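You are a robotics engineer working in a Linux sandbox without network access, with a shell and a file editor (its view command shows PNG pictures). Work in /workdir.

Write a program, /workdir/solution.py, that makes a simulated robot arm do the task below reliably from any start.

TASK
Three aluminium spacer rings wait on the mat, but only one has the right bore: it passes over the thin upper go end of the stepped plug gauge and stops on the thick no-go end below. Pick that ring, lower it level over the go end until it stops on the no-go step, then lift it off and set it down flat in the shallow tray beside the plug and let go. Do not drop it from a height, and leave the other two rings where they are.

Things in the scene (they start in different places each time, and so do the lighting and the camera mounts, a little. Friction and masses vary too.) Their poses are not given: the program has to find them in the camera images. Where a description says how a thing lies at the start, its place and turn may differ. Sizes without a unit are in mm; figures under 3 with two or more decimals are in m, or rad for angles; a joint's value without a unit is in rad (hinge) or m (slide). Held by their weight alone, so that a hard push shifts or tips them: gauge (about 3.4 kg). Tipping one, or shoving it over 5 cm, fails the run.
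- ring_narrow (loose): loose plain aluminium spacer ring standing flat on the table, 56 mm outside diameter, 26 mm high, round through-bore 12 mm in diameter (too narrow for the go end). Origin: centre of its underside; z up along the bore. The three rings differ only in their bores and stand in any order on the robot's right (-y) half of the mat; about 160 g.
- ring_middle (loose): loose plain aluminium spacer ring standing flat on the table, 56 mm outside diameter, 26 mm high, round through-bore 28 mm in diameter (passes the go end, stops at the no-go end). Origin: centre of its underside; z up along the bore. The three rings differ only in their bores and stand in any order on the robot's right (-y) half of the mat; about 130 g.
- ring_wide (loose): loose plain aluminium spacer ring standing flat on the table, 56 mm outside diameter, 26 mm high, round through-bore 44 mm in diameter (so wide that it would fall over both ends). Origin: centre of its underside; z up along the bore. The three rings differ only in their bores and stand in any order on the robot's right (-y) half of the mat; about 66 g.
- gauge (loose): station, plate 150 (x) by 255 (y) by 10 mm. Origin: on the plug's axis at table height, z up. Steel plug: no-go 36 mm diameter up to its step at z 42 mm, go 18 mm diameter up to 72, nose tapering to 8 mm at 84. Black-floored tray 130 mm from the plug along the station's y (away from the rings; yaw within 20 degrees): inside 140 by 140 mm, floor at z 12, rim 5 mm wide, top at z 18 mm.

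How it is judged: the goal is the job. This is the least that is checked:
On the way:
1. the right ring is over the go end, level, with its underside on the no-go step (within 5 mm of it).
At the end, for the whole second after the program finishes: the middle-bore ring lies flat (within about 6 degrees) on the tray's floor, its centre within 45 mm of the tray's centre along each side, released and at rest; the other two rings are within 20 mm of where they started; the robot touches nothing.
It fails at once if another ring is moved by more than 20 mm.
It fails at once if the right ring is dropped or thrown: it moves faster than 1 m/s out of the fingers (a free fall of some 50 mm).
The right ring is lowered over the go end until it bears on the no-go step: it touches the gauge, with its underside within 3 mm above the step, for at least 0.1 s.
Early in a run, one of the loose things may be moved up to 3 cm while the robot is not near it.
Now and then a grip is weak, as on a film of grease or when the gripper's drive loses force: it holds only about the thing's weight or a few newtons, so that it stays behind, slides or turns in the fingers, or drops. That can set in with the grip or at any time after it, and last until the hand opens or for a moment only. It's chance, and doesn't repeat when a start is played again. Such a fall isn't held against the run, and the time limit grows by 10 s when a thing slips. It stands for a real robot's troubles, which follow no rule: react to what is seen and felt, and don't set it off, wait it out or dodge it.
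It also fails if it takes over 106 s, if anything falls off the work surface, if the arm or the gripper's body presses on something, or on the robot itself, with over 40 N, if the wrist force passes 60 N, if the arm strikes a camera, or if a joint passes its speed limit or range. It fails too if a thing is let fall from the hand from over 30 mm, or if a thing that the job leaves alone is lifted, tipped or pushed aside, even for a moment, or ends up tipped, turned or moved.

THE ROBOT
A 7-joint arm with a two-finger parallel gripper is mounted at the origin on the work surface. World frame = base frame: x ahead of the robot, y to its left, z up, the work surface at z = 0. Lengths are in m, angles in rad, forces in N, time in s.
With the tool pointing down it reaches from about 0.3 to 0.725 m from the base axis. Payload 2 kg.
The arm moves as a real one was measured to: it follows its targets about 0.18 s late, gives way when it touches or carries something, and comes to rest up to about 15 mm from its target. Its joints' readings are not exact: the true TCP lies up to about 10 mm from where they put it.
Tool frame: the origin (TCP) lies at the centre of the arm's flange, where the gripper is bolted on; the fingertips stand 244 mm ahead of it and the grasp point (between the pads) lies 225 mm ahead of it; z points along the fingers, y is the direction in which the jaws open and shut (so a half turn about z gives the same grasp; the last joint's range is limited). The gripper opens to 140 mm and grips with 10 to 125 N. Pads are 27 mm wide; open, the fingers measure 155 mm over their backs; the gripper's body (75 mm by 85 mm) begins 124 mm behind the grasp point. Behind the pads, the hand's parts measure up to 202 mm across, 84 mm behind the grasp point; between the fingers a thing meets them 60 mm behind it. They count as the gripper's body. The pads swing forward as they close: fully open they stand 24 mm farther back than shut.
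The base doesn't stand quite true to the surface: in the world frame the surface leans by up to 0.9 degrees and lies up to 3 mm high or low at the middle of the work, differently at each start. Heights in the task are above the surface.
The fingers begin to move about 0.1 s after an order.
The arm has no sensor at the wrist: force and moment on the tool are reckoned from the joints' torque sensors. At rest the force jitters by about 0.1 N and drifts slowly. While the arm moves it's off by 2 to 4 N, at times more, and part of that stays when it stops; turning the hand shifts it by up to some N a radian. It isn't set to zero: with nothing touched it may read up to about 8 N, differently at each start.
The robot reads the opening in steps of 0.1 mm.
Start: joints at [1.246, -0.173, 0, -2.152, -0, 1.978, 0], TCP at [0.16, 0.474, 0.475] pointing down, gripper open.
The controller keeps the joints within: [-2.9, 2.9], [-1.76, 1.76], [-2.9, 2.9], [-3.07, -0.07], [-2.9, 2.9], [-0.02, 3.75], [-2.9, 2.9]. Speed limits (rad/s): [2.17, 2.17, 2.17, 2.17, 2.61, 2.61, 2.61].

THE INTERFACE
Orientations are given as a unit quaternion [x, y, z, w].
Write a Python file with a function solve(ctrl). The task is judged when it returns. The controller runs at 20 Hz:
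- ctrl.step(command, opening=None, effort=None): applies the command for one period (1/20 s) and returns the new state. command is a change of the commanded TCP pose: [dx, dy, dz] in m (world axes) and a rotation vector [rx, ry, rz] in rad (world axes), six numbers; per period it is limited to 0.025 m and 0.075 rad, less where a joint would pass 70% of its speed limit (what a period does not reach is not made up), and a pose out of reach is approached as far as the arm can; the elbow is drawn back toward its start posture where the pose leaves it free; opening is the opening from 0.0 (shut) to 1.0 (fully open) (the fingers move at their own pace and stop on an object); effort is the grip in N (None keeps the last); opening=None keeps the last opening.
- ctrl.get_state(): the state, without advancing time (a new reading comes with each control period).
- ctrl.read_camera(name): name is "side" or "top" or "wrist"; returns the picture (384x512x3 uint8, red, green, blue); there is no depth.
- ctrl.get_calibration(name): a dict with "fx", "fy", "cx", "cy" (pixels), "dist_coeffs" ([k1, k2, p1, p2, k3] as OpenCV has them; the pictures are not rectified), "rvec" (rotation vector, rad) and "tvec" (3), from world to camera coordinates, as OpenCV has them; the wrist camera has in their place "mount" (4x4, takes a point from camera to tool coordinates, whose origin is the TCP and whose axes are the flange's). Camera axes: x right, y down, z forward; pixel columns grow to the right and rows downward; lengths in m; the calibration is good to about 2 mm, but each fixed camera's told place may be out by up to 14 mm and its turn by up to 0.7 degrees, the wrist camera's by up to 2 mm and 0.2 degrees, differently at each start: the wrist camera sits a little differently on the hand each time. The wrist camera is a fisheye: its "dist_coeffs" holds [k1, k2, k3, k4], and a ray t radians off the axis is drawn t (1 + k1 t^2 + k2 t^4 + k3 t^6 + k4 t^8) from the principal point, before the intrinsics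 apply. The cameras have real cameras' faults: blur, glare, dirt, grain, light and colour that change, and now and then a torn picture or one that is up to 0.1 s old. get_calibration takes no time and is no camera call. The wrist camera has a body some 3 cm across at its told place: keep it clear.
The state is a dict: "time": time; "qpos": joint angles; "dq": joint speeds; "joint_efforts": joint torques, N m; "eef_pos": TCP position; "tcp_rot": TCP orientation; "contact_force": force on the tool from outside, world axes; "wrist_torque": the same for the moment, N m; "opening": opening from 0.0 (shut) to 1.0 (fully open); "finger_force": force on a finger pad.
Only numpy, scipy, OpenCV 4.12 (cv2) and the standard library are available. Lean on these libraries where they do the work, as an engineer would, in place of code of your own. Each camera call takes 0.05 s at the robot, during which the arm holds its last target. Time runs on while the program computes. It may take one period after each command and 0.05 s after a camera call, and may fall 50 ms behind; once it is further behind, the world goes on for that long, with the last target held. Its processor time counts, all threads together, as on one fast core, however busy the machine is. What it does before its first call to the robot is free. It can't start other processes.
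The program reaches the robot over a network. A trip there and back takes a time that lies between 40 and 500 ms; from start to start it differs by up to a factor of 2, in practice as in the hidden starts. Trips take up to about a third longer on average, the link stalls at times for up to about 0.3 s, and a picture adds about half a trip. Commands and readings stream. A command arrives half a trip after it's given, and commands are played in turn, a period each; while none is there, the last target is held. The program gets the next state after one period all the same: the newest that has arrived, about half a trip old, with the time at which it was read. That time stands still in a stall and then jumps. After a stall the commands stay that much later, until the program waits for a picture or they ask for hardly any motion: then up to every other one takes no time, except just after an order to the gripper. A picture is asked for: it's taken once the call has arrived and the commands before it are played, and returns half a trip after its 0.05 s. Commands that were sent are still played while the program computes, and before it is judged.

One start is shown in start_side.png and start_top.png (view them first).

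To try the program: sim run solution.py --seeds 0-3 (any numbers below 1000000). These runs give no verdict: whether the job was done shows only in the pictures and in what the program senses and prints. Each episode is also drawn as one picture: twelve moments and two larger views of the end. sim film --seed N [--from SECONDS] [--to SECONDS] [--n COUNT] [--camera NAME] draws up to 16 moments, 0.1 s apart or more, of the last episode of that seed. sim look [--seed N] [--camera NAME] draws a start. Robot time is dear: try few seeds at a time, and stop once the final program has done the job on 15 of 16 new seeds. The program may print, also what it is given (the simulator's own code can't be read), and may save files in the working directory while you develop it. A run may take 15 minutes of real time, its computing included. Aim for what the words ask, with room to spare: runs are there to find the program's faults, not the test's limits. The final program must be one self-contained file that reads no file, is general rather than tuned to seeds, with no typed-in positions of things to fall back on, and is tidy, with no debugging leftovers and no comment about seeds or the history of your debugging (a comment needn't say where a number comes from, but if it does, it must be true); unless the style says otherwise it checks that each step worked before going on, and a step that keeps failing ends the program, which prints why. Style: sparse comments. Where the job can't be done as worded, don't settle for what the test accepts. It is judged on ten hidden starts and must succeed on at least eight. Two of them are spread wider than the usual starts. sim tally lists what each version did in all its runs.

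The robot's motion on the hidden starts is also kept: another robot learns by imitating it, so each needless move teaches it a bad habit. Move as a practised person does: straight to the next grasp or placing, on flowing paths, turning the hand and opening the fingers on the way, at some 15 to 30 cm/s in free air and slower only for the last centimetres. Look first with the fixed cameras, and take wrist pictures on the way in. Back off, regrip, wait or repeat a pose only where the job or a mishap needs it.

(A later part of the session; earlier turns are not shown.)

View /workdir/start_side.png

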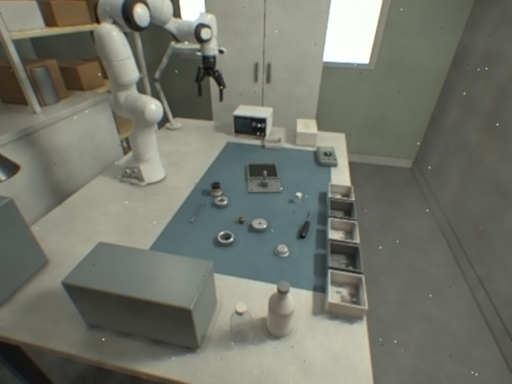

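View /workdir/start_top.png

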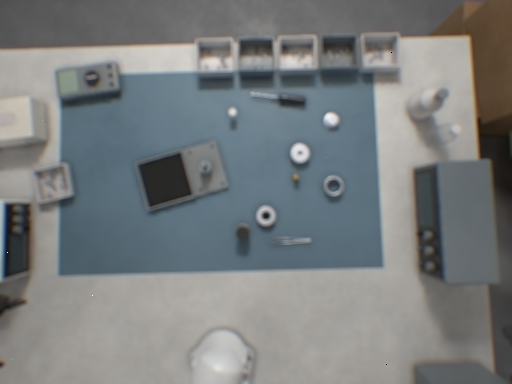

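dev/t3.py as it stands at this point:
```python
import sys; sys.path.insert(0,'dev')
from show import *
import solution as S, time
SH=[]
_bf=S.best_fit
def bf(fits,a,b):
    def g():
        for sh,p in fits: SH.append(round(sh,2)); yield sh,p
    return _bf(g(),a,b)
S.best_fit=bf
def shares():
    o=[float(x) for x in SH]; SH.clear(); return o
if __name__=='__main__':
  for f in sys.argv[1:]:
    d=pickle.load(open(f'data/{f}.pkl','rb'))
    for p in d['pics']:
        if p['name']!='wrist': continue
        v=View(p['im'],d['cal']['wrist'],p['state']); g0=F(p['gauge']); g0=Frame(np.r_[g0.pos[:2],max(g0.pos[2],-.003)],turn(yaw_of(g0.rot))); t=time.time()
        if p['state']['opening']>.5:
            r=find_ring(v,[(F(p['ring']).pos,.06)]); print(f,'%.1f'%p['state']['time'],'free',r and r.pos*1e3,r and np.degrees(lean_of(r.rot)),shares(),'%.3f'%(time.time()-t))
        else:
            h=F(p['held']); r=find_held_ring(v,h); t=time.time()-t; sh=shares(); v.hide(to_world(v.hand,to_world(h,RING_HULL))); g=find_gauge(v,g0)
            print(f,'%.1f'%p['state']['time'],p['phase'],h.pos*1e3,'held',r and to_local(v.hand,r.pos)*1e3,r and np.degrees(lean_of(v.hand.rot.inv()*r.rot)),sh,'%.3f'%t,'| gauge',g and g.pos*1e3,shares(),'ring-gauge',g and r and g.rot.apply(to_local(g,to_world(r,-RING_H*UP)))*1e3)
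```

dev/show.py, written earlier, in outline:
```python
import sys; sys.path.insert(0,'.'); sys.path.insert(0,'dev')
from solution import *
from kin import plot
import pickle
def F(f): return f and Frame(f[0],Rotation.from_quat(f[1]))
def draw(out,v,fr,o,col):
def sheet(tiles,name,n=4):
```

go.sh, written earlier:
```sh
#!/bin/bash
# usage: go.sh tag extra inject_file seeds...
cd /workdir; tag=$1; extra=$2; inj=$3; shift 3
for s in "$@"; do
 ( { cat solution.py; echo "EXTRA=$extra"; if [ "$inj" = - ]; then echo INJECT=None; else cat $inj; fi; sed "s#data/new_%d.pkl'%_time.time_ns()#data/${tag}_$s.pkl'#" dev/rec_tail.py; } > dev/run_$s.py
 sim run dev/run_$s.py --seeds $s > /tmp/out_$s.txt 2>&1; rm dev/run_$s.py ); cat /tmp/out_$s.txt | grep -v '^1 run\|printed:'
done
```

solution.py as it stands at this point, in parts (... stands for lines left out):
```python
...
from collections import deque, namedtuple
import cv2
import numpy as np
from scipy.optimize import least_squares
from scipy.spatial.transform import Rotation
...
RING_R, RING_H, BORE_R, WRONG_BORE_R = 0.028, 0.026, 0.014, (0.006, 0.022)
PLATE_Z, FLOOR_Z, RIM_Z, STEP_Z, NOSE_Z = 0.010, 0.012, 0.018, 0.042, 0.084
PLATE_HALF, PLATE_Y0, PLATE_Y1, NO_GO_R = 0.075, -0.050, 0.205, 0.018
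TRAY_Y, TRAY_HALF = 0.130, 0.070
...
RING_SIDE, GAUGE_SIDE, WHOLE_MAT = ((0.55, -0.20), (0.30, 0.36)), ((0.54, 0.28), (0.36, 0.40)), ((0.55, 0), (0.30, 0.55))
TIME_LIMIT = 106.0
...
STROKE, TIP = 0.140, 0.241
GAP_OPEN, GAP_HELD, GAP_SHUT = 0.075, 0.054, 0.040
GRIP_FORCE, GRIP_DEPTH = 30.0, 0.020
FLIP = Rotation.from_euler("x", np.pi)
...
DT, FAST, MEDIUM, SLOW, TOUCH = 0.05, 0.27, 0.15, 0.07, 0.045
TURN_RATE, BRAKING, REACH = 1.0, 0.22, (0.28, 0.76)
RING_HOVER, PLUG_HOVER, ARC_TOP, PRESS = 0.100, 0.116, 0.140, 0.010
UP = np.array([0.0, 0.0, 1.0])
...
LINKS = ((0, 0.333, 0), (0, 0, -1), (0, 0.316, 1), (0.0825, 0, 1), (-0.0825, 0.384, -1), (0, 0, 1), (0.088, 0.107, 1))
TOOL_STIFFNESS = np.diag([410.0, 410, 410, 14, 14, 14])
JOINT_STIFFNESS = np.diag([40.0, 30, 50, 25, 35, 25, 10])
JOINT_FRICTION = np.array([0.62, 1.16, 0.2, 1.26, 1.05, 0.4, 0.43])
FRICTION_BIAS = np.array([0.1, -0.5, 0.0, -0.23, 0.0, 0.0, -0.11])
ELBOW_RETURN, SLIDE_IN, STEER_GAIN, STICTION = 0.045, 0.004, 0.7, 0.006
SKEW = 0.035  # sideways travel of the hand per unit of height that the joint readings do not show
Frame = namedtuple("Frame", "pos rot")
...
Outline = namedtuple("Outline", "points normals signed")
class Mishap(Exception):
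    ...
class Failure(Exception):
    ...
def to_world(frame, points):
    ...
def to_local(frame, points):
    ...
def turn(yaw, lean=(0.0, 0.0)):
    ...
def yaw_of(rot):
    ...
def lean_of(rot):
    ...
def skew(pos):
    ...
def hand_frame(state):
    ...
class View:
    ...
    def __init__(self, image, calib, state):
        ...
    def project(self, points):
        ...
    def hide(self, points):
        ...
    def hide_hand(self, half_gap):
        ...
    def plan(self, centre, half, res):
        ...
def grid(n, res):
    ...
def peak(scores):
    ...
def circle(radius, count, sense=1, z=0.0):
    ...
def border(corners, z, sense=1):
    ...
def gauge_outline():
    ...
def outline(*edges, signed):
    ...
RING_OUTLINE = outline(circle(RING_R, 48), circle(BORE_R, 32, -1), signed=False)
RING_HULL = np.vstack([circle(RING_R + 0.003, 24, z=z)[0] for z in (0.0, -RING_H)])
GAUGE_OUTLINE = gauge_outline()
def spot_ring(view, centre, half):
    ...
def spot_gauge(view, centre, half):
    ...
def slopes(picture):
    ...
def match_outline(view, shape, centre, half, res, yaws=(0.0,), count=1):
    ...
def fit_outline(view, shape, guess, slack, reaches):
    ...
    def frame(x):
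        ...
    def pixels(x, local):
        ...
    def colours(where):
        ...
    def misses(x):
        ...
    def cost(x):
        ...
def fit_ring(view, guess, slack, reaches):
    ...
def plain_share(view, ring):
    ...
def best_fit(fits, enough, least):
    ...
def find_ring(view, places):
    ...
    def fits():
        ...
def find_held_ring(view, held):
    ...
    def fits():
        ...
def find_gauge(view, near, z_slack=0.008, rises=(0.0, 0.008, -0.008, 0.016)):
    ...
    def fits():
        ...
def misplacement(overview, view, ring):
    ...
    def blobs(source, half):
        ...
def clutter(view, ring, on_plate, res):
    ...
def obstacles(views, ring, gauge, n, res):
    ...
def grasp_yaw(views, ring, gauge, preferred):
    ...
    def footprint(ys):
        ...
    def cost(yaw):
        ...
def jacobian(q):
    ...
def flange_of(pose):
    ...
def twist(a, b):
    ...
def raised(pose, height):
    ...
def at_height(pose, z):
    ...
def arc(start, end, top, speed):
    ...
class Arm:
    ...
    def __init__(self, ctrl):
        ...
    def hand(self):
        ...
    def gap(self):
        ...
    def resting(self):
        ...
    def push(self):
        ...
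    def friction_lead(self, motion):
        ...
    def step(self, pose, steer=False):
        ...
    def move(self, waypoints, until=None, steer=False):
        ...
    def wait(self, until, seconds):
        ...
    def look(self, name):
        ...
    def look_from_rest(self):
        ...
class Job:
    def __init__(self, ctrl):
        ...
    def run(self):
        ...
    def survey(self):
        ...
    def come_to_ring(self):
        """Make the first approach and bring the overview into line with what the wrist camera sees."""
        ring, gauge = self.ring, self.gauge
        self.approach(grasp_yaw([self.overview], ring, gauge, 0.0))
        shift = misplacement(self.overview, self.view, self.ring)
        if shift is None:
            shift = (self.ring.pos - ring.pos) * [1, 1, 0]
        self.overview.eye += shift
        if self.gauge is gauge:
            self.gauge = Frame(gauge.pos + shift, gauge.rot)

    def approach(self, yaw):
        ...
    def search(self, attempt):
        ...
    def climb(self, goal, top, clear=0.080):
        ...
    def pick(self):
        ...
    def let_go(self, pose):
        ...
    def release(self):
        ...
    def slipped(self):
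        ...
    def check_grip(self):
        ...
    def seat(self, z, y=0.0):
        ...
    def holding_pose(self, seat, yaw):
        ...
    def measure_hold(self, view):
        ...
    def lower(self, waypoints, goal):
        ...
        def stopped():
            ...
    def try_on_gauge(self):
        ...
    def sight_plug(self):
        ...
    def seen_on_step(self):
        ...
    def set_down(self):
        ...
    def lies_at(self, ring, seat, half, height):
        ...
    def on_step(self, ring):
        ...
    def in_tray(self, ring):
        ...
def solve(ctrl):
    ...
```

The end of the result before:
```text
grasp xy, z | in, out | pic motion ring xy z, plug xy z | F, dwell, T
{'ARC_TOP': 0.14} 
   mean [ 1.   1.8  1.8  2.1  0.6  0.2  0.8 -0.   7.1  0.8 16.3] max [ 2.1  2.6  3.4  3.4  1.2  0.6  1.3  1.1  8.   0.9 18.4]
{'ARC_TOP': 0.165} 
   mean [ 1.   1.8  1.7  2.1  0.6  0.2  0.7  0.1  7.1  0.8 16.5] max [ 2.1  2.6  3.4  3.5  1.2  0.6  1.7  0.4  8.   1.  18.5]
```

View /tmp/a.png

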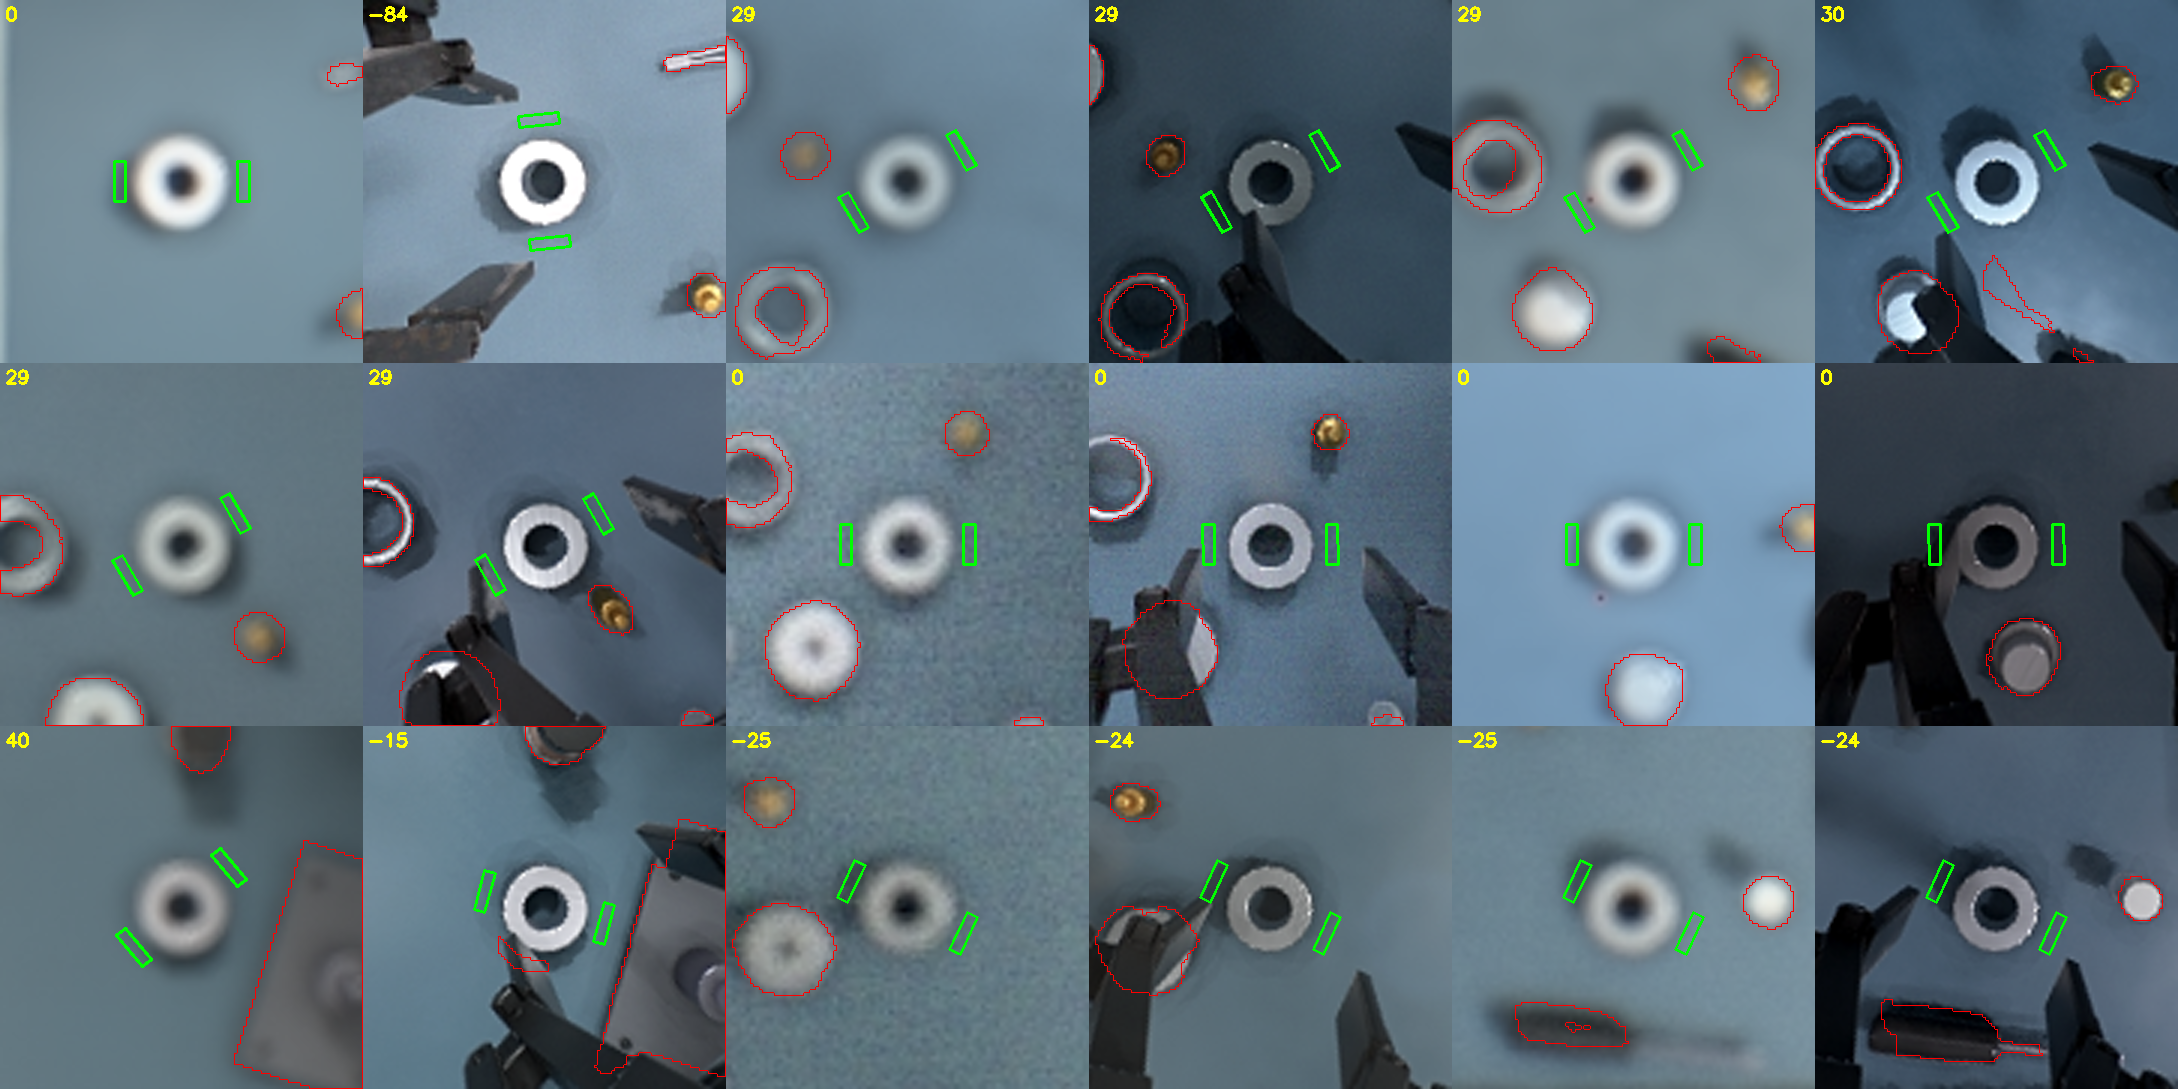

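```bash
cd /workdir; python3 - <<'E'
s=open('solution.py').read()
def rep(a,b):
    global s
    assert s.count(a)==1,(s.count(a),a); s=s.replace(a,b)
rep("        ring, gauge = self.ring, self.gauge\n","        ring, gauge = self.ring, self.gauge\n        self.overview.hide(to_world(ring, circle(RING_R + 0.007, 24)[0]))\n")
open('solution.py','w').write(s)
E
cat > dev/inj_tilt.py <<'E'
INJECT=None
_pick=Job.pick
def _p(self):
    if self.held is None: self.ring=Frame(self.ring.pos,turn(0,turn(self.arm.pose[3]).apply([0,TILT,0])[:2]))
    _pick(self)
Job.pick=_p
E
(echo TILT=0.22; cat dev/inj_tilt.py) > dev/inj_t1.py; (echo TILT=-0.22; cat dev/inj_tilt.py) > dev/inj_t2.py
sed 's/d<.075/d<.055/' dev/inj_edge.py > dev/inj_e2.py; sed 's/d>.035/d>.012/' dev/inj_rim.py > dev/inj_r2.py
dev/go.sh e 1 dev/inj_t1.py 9; dev/go.sh e 1 dev/inj_t2.py 10; dev/go.sh e 0 dev/inj_over.py 11; dev/go.sh e 0 dev/inj_e2.py 12; dev/go.sh e 0 dev/inj_r2.py 13;  python3 dev/t3.py e_9 e_10
```

```text
seed 9: ran (37.45 s, 0.75 s of it while the program computed)
  peaks (forces smoothed over 0.04 s; joint_speed as a share of its limit): {'wrist_N': 14.09, 'joint_speed': 0.31}
      ring 5.0 s [ 629.9 -129.4   24.6] [-0.2  0. ] in gauge [  -6.4 -111.6   25.2] hand [ 651.1 -135.7   98.9] yaw -25
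      picked [-1.8  0.  15.4] yaw -50
      hold (True, True) [-3.7  0.3 25.9] [-0.  0.] gauge [616.3 -18.9   1.2] hand [614.4 -18.5 110. ]
      lower 11.9 s -> 8.5 xy err [-3.5 -2.3]
      hold (True, True) [-2.3  0.2 24.7] [-0.  0.] gauge [615.7 -19.    1.1] hand [615.1 -23.6  51.4]
    the ring did not come to rest on the step
      hold (True, True) [-3.4  0.1 25.7] [-0.  0.] gauge [615.2 -18.9   0.8] hand [619.5 -21.7 115.6]
      lower 16.6 s -> 8.3 xy err [-2.2 -2.8]
      hold (True, True) [-1.9  0.2 24.2] [-0.  0.] gauge [615.7 -19.    1. ] hand [615.4 -23.7  51.2]
    the ring did not come to rest on the step
      lower 20.2 s -> 8.2 xy err [1.7 0.1]
      ring 23.3 s [595.7 107.9  37.8] [-0.1  0. ] in gauge [  3.2 126.8  36.5] hand [595.4 111.1 104.2] yaw -50
      picked [-0.5 -0.  20.5] yaw -50
      hold (True, True) [-0.6  0.9 22.5] [-0.  0.] gauge [616.7 -19.    0.9] hand [615.  -18.1 111.6]
      lower 29.8 s -> 1.2 xy err [ 1.8 -1.4]
      lower 32.9 s -> 2.3 xy err [0.7 0.5]
      ring 35.9 s [593.3 109.4  37.4] [-0.1 -0. ] in gauge [  1.1 128.6  36.1] hand [594.7 110.5 104.2] yaw -50
    done
seed 9 drawn, picture: /workdir/pics/film_32_9.png
seed 10: ran (38.84 s, 1.67 s of it while the program computed)
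  peaks (forces smoothed over 0.04 s; joint_speed as a share of its limit): {'wrist_N': 21.36, 'joint_speed': 0.46}
      ring 4.2 s [574.1 -55.5  26. ] [-0.1 -0. ] in gauge [  -1.8 -167.5   27. ] hand [564.2 -44.8  96.7] yaw -5
      picked [ 3.6 -0.  16. ] yaw -5
      hold (True, True) [ 0.  -1.3 27.4] [-0.  16.3] gauge [618.4 105.9   2. ] hand [612.2 106.6 110.3]
      lower 10.2 s -> 51.8 xy err [10.1  0.2]
      hold (False, True) [ 0.  -1.3 27.4] [-0.  16.3] gauge [616.1 111.1   3.4] hand [644.4 106.1  85.2]
    the ring did not come to rest on the step
      hold (False, True) [ 0.  -1.3 27.4] [-0.  16.3] gauge [617.2 110.4   2.8] hand [624.1 104.2 113.9]
      hold (False, True) [ 0.  -1.3 27.4] [-0.  16.3] gauge [617.5 110.4   3.6] hand [624.  104.2 113.8]
      lower 15.2 s -> 12.6 xy err [-3.5  0.9]
      hold (False, True) [ 0.  -1.3 27.4] [-0.  16.3] gauge [617.3 110.5   3.7] hand [621.6 111.8  57.6]
    the ring did not come to rest on the step
      lower 18.4 s -> 14.7 xy err [-5.3 -0.5]
      ring 21.2 s [642.2 239.4  38.8] [-0.1 -0. ] in gauge [ -9.8 131.6  36.6] hand [646.6 235.2 101.7] yaw -5
      picked [-3.3  0.  18.1] yaw -5
    the ring slipped out of the fingers; taking it anew
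      ring 25.5 s [641.9 239.4  41.5] [-0.2 -0.1] in gauge [-10.4 134.4  35.6] hand [643.9 242.7 100.3] yaw -5
      picked [-1.7 -0.  20.3] yaw -5
      hold (True, True) [-2.9 -0.8 21.8] [-0.  0.] gauge [618.  106.    2.7] hand [621.7 105.8 118.6]
      lower 31.8 s -> 1.0 xy err [ 0.8 -1.4]
      lower 34.7 s -> 2.0 xy err [-1.6  2.8]
      ring 37.4 s [647.7 234.1  39.4] [-0.1 -0.1] in gauge [ -1.7 132.2  35.5] hand [649.4 235.1 104.2] yaw -5
    done
seed 10 drawn, picture: /workdir/pics/film_33_10.png
seed 11: ran (21.16 s, 0.36 s of it while the program computed)
  peaks (forces smoothed over 0.04 s; joint_speed as a share of its limit): {'wrist_N': 13.25, 'joint_speed': 0.33}
      ring 5.0 s [ 483.8 -353.    23.6] [ 0.  -0.1] in gauge [  73.  -445.    31.1] hand [ 458.6 -325.6   98.5] yaw 0
      picked [ 0.6  0.  20.3] yaw 0
      hold (True, True) [-2.2  0.5 22.7] [-0.  0.] gauge [566.   90.9  -1.3] hand [558.   90.1 104. ]
      INJECT at d=0.005 z=0.105 t=10.8
    the ring slipped out of the fingers; taking it anew
      ring 13.1 s [567.8  93.9  65.6] [ 0.2 -0.2] in gauge [ 3.1  2.4 68.1] hand [566.6  90.4 118.2] yaw 0
      picked [-0.2 -0.  20.5] yaw 0
      lower 17.4 s -> 0.7 xy err [-1.3 -2.1]
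      ring 19.7 s [606.1 214.7  34.6] [-0. -0.] in gauge [ -0.9 128.9  35.9] hand [607.5 213.4 101.3] yaw 0
    done
seed 11 drawn, picture: /workdir/pics/film_34_11.png
seed 12: ran (29.51 s, 2.33 s of it while the program computed)
  peaks (forces smoothed over 0.04 s; joint_speed as a share of its limit): {'wrist_N': 7.04, 'joint_speed': 0.33}
      ring 4.0 s [481.2 -67.9  28.5] [-0.2  0. ] in gauge [ -93.7 -135.2   28.5] hand [453.9 -58.8  96.5] yaw 0
      picked [-1.1  0.  20.6] yaw 0
      INJECT at d=0.054 z=0.130 t=7.4
    the ring slipped out of the fingers; taking it anew
    STOPPED the wrist camera does not show the ring lying flat within reach
seed 12 drawn, picture: /workdir/pics/film_35_12.png
seed 13: ran (27.62 s, 0.45 s of it while the program computed)
  peaks (forces smoothed over 0.04 s; joint_speed as a share of its limit): {'wrist_N': 8.18, 'joint_speed': 0.39}
      ring 5.2 s [ 628.2 -313.1   26.7] [-0.1  0.1] in gauge [  40.2 -557.3   26.7] hand [ 641.1 -299.7   98.7] yaw 0
      picked [ 0.7  0.  20.6] yaw 0
      hold (True, True) [ 0.2  1.6 22. ] [-0.  0.] gauge [682.4 203.    6.2] hand [664.5 233.9 112.4]
      lower 13.3 s -> -2.4 xy err [-0.7  0.6]
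      INJECT at d=0.016 z=0.122 t=14.0
    the ring slipped out of the fingers; taking it anew
      ring 19.2 s [681.  200.1  73.4] [-0.2  0.1] in gauge [ 0.1 -2.8 68. ] hand [681.8 199.6 122.9] yaw 0
      picked [-1.2  0.  20.5] yaw 0
      lower 23.5 s -> 1.4 xy err [-3.1  0.5]
      ring 26.1 s [699.9 333.   41. ] [-0.3 -0. ] in gauge [ -2.9 131.9  36.4] hand [689.3 325.6 105.5] yaw 0
    done
seed 13 drawn, picture: /workdir/pics/film_36_13.png
e_9 5.0 free [ 629.9 -129.4   24.6] [-0.2  0. ] [1.0] 0.031
e_9 10.0 try_on_gauge [-1.8  0.  15.4] held [-3.7  0.3 25.9] [ 0.  -0.3] [0.65, 0.89] 0.068 | gauge [616.3 -18.9   1.1] [0.99] ring-gauge [ -4.    3.2 108.8]
e_9 12.4 lowered [-3.7  0.3 25.9] held [-2.3  0.3 24.6] [ 0.1 -0.1] [0.78] 0.021 | gauge [615.7 -19.    1.3] [1.0] ring-gauge [-1.7 -2.8 48.8]
e_9 13.0 lowered [-3.7  0.3 25.9] held [-2.3  0.2 24.7] [ 0.1 -0.1] [0.79] 0.018 | gauge [615.7 -19.    1.2] [1.0] ring-gauge [-1.8 -2.8 48.9]
e_9 14.7 measure_hold [-2.3  0.2 24.7] held [-3.4  0.1 25.7] [ 0.  -0.3] [0.82] 0.024 | gauge [615.2 -18.9   0.8] [0.99] ring-gauge [  2.3  -0.3 114.5]
e_9 17.1 lowered [-3.4  0.1 25.7] held [-1.9  0.1 24.2] [ 0.1 -0.1] [0.81] 0.023 | gauge [615.7 -19.    1. ] [1.0] ring-gauge [-1.4 -3.1 48.4]
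e_9 17.6 lowered [-3.4  0.1 25.7] held [-1.9  0.2 24.2] [ 0.1 -0.1] [0.8] 0.018 | gauge [615.7 -19.    1.1] [1.0] ring-gauge [-1.4 -3.1 48.4]
e_9 20.8 lowered [-1.9  0.2 24.2] held [-0.4  0.3 21.3] [ 0.1 -0.1] [1.0] 0.012 | gauge [617.4 -17.9   3.5] [0.97] ring-gauge [-24.1 125.3  12.7]
e_9 23.3 free [595.7 107.9  37.8] [-0.1  0. ] [1.0] 0.016
e_9 27.8 try_on_gauge [-0.5 -0.  20.5] held [-0.6  0.9 22.5] [-0. -0.] [0.88] 0.011 | gauge [616.7 -19.    0.9] [0.99] ring-gauge [ -1.5   1.9 107.2]
e_9 30.4 lowered [-0.6  0.9 22.5] held [-0.9  0.8 23.4] [-0. -0.] [0.92] 0.012 | gauge [615.6 -19.    1.3] [1.0] ring-gauge [ 2.8 -0.7 43.6]
e_9 33.5 lowered [-0.6  0.9 22.5] held [-0.2  1.  22. ] [-0. -0.] [0.98] 0.010 | gauge [617.3 -17.9   3.2] [0.95] ring-gauge [-24.6 126.9   9.7]
e_9 35.9 free [593.3 109.4  37.4] [-0.1 -0. ] [1.0] 0.016
e_10 4.2 free [574.1 -55.5  26. ] [-0.1 -0. ] [1.0] 0.016
e_10 8.8 try_on_gauge [ 3.6 -0.  16. ] held [ 0.  -1.3 27.4] [-0.  16.3] [0.49, 0.67, 0.6, 0.51, 0.89] 0.116 | gauge [618.3 105.9   2.1] [1.0] ring-gauge [-13.5  -0.  110.6]
e_10 10.6 lowered [ 0.  -1.3 27.4] held [ 8.  -0.9 12.9] [ 0.  22.9] [0.42, 0.36, 0.39, 0.34, 0.83] 0.110 | gauge [619.5 110.4  -2.6] [0.95] ring-gauge [23.  -6.1 78. ]
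e_10 10.9 lowered [ 0.  -1.3 27.4] held None None [0.23, 0.27, 0.29, 0.25, 0.29, 0.28, 0.29] 0.153 | gauge [616.1 111.1   3.4] [0.91, 0.92, 0.73, 0.92] ring-gauge None
e_10 12.8 measure_hold [ 0.  -1.3 27.4] held None None [0.27, 0.19, 0.24, 0.29, 0.33, 0.34, 0.3] 0.156 | gauge [617.2 110.4   2.8] [0.98] ring-gauge None
e_10 13.5 measure_hold [ 0.  -1.3 27.4] held None None [0.29, 0.16, 0.25, 0.31, 0.33, 0.32, 0.36] 0.170 | gauge [617.5 110.4   3.6] [0.94] ring-gauge None
e_10 15.5 lowered [ 0.  -1.3 27.4] held None None [0.25, 0.42, 0.3, 0.27, 0.37, 0.34, 0.29] 0.165 | gauge [617.4 110.6   3.7] [0.95] ring-gauge None
e_10 15.8 lowered [ 0.  -1.3 27.4] held None None [0.23, 0.38, 0.26, 0.32, 0.31, 0.38, 0.34] 0.172 | gauge [617.3 110.5   3.7] [0.95] ring-gauge None
e_10 18.8 lowered [ 0.  -1.3 27.4] held None None [0.33, 0.41, 0.33, 0.4, 0.38, 0.43, 0.5] 0.163 | gauge [618.3 109.9   6.7] [0.95] ring-gauge None
e_10 21.2 free [642.2 239.4  38.8] [-0.1 -0. ] [1.0] 0.019
e_10 25.5 free [641.9 239.4  41.5] [-0.2 -0.1] [1.0] 0.018
e_10 29.9 try_on_gauge [-1.7 -0.  20.3] held [-2.9 -0.8 21.8] [-0.1 -0. ] [0.92] 0.011 | gauge [618.  106.    2.7] [1.0] ring-gauge [  0.7  -0.8 111.7]
e_10 32.2 lowered [-2.9 -0.8 21.8] held [-3.1 -0.9 22.9] [-0.   0.1] [0.89] 0.017 | gauge [617.6 106.3   2.8] [1.0] ring-gauge [ 0.7 -1.7 43.9]
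e_10 35.1 lowered [-2.9 -0.8 21.8] held [-2.9 -1.2 22.4] [-0.   0.1] [1.0] 0.013 | gauge [618.5 105.9   6.1] [0.95] ring-gauge [ 29.7 128.5  11.1]
e_10 37.4 free [647.7 234.1  39.4] [-0.1 -0.1] [1.0] 0.017
```

```bash
cd /workdir; python3 - <<'E'
import sys; sys.path.insert(0,'dev')
from show import *
T=[]
for f,ks in(('e_9',(2,3,7,10)),('e_10',(2,3,5,7))):
    d=pickle.load(open(f'data/{f}.pkl','rb'))
    for k in ks: T.append(cv2.resize(d['pics'][k]['im'][170:270,215:315,::-1],None,fx=4.5,fy=4.5,interpolation=cv2.INTER_CUBIC))
d=pickle.load(open(f'data/e_12.pkl','rb'))
for p in [p for p in d['pics'] if p['name']=='wrist'][1:5]: T.append(cv2.resize(p['im'][80:305,150:375,::-1],None,fx=2,fy=2,interpolation=cv2.INTER_CUBIC))
sheet(T,'/tmp/a.png',4)
E
```

View /tmp/a.png

View /workdir/pics/film_35_12.png

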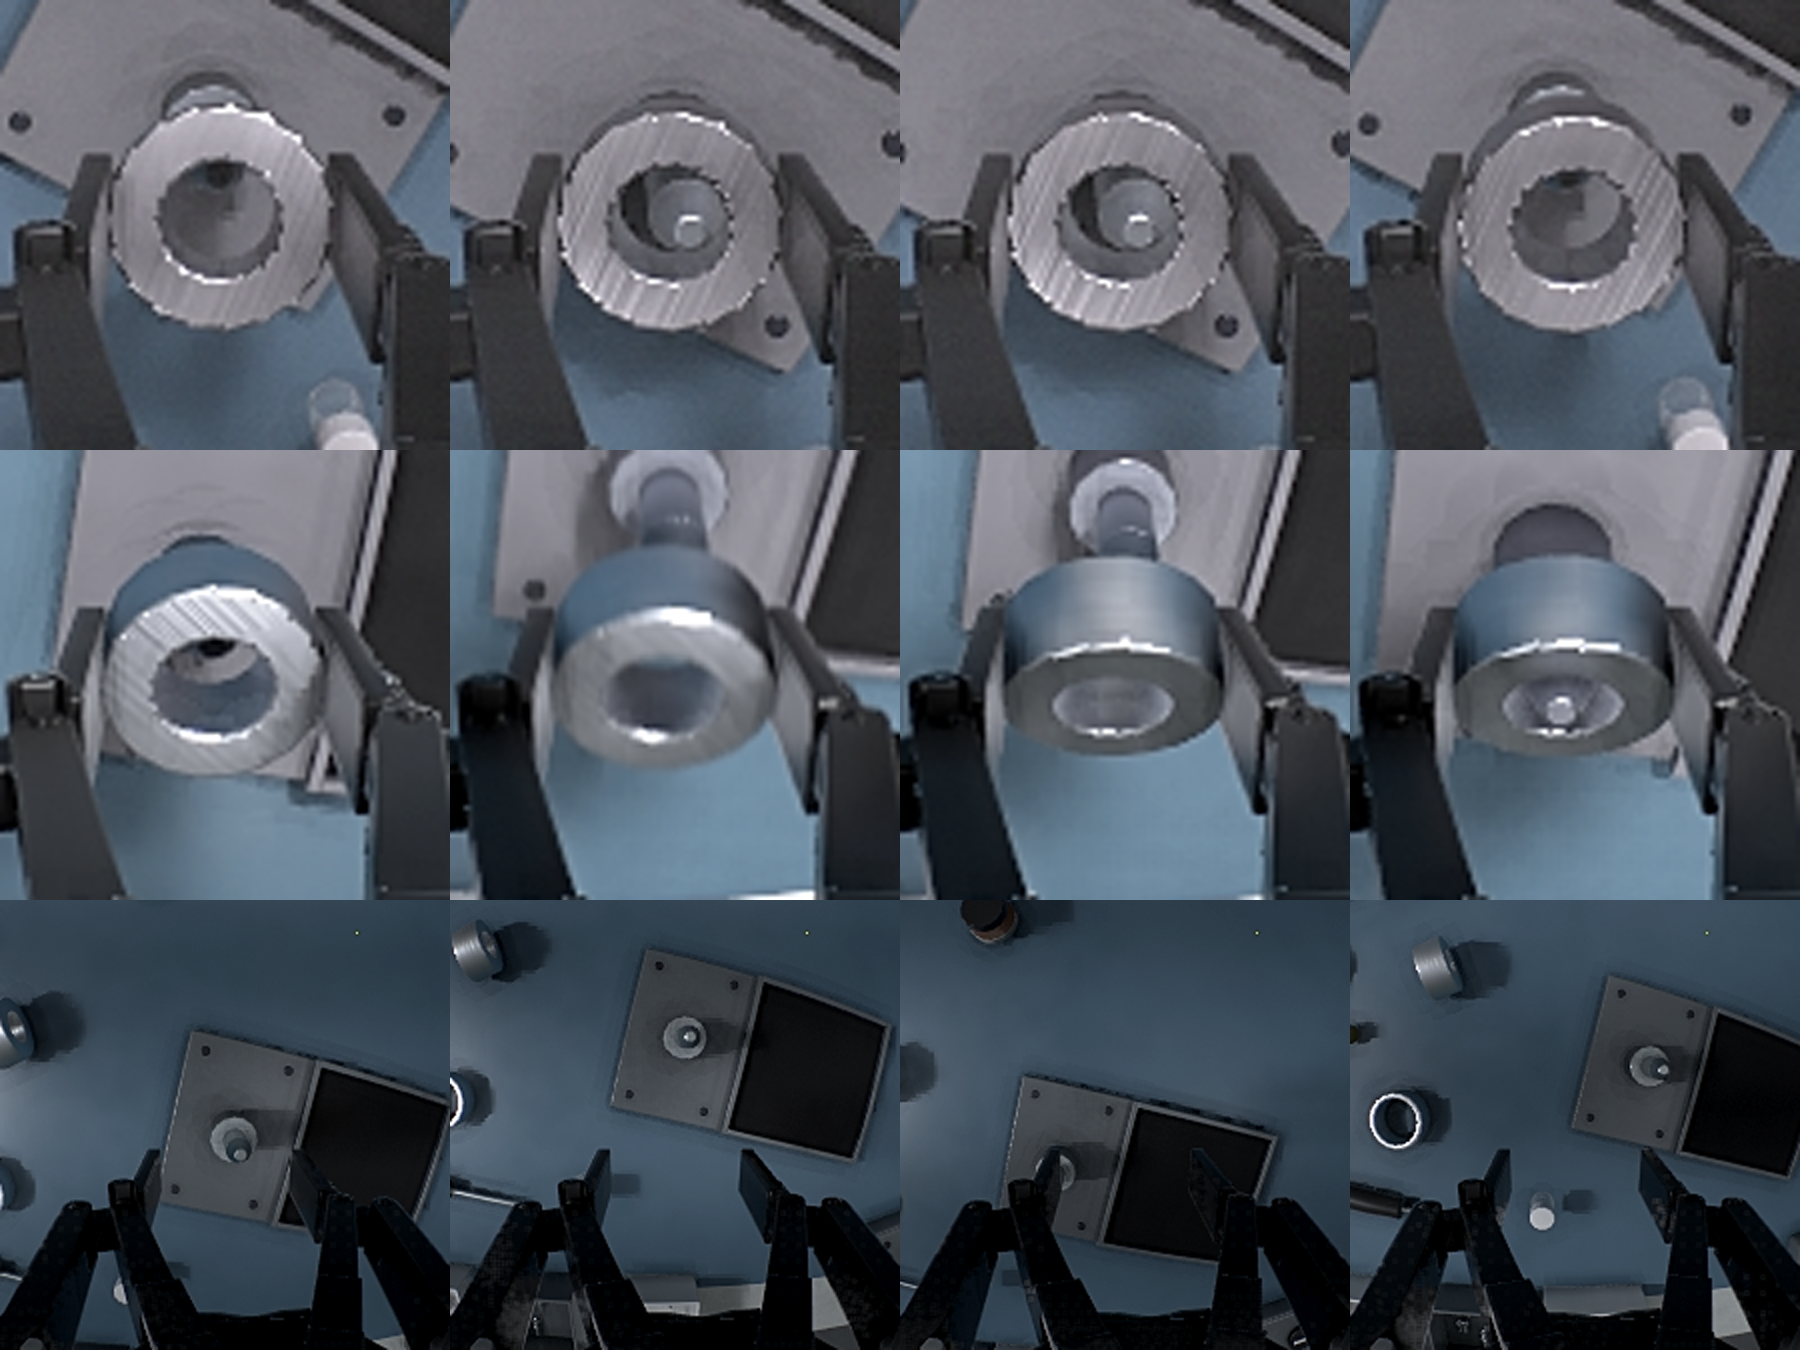

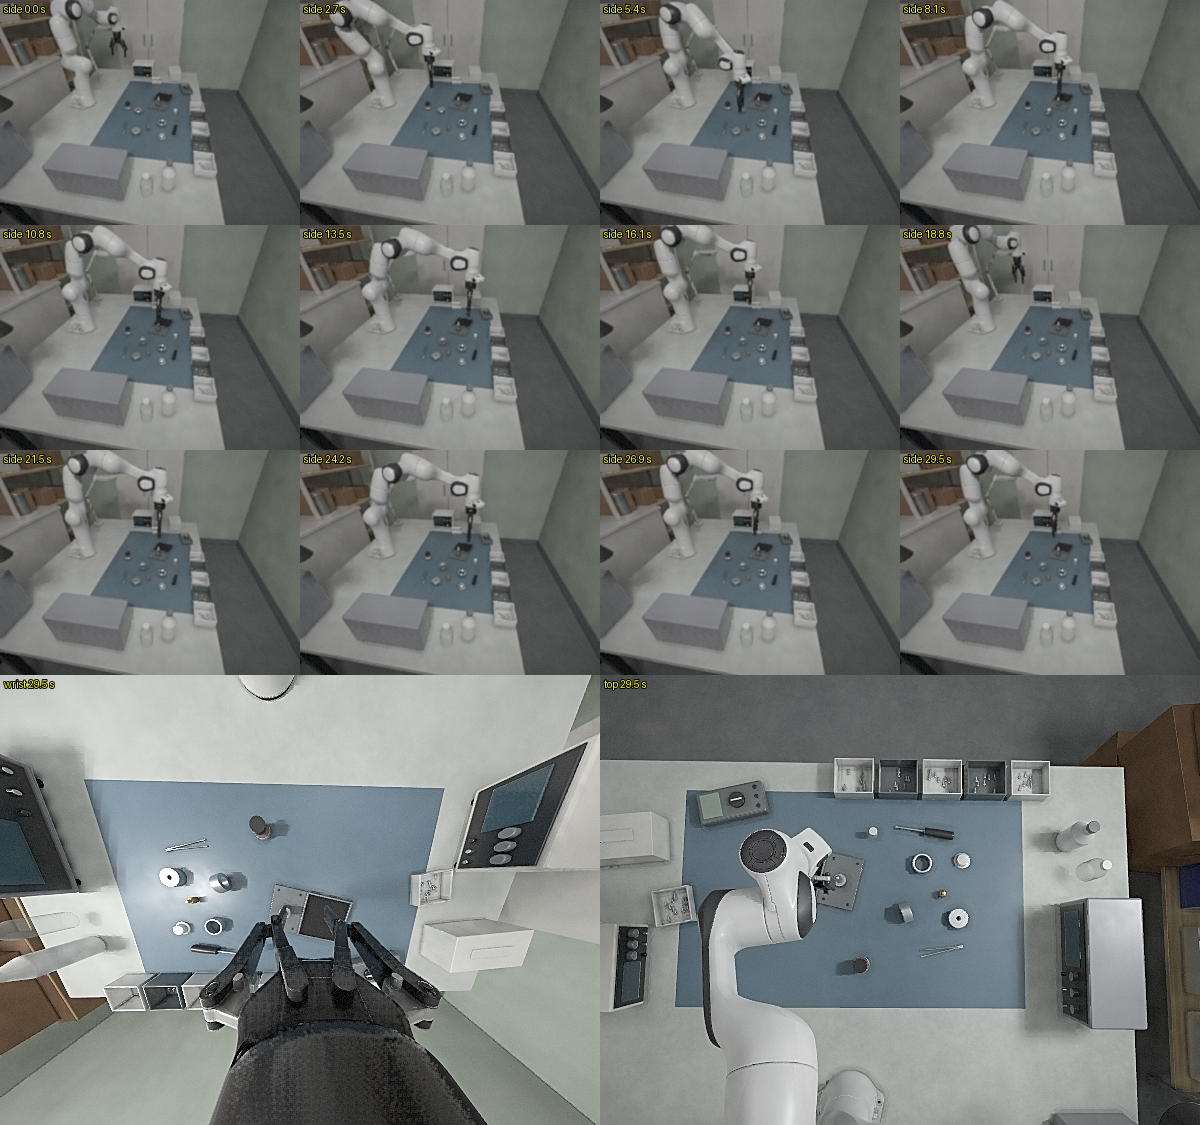

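```bash
cd /workdir; python3 - <<'E'
import sys; sys.path.insert(0,'dev')
from t3 import *
for f in 'a_0 a_4 b_0 b_4 b_2 b_3 c_3 c_1 c_5 c_6 c_7 c_8 d_5 d_6 d_3 e_9 e_10 e_11 e_13'.split():
    d=pickle.load(open(f'data/{f}.pkl','rb')); o=[]
    for p in d['pics']:
        if p['name']!='wrist' or p['state']['opening']>.5 or hand_frame(p['state']).pos[2]<.04: continue
        v=View(p['im'],d['cal']['wrist'],p['state']); r=find_held_ring(v,F(p['held']))
        if r:
            sh,r2=fit_ring(v,r,[.005,.002,.008,.005,.15,.001],(1.5,1.5)); o.append('%s%.1f/%.1f(z%.0f)'%('*' if v.hand.pos[2]<.07 else '',np.degrees(lean_of(v.hand.rot.inv()*r.rot))[1],np.degrees(lean_of(v.hand.rot.inv()*r2.rot))[1],to_local(v.hand,r2.pos)[2]*1e3))
    print(f,*o)
shares()
d=pickle.load(open('data/e_13.pkl','rb')); T=[]
for p in d['pics'][3:]:
    print(p['name'],p['state']['time'],hand_frame(p['state']).pos*1e3)
    if p['name']=='wrist':
        v=View(p['im'],d['cal']['wrist'],p['state']); r=find_ring(v,[(F(p['ring']).pos,.06),(to_world(F(p['gauge']),[0,0,.068]),.02)]); print(r and r.pos*1e3,shares()); T.append(cv2.resize(p['im'][140:270,200:330,::-1],None,fx=3.5,fy=3.5,interpolation=cv2.INTER_CUBIC))
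sheet(T,'/tmp/a.png',4)
E
```

View /tmp/a.png

```text
a_0 -0.2/-2.1(z15) -0.1/-1.2(z16) -0.1/-2.6(z15) -0.2/-2.8(z15) *-0.1/-3.1(z16) *-0.1/-2.5(z16) -0.0/-0.1(z17) -0.2/-2.6(z15) -0.1/-3.2(z14) -0.3/-3.5(z15) *-0.1/-2.2(z17) *-0.1/-2.1(z16)
a_4 -0.2/0.1(z17) *0.0/3.6(z23)
b_0 -0.0/0.9(z25) *-0.0/-0.8(z24)
b_4 -0.0/0.8(z23) *0.1/2.2(z25)
b_2 -0.4/-6.4(z18) *-0.2/-7.6(z17)
b_3 -0.0/-0.0(z19) 0.0/0.2(z20) -0.1/-0.1(z19) -0.0/-0.1(z19)
c_3 -0.0/-0.2(z20) *0.1/0.1(z20)
c_1 -0.1/-0.1(z21) *-0.1/-0.4(z23)
c_5 -0.3/-3.9(z20) *-0.3/-4.7(z21)
c_6 -0.1/0.2(z23) *-0.1/-1.1(z23)
c_7 -0.1/-0.8(z22) *-0.1/-0.6(z22)
c_8 -0.1/0.5(z24) *-0.1/-0.8(z24)
d_5 -0.2/-2.4(z22)
d_6 -0.1/-0.0(z23)
d_3 7.4/7.1(z9) 0.1/1.4(z15)
e_9 -0.3/-7.4(z21) *-0.1/-6.9(z18) *-0.1/-7.7(z17) -0.3/-8.4(z20) *-0.1/-5.5(z18) *-0.1/-6.5(z18) -0.0/1.3(z24) *-0.0/0.6(z24)
e_10 16.3/17.7(z30) 22.9/23.0(z13) -0.0/2.3(z24) *0.1/3.1(z26)
e_11 -0.0/0.9(z24)
e_13 -0.2/-1.3(z22)
wrist 17.3833 [690.5 259.8 121.9]
[680.  199.8  76.8] [0.26, 0.35, 0.88]
wrist 19.2417 [681.8 199.6 122.9]
[681.  200.1  73.4] [0.91]
wrist 26.125 [689.3 325.6 105.5]
[699.9 333.   41. ] [1.0]
```

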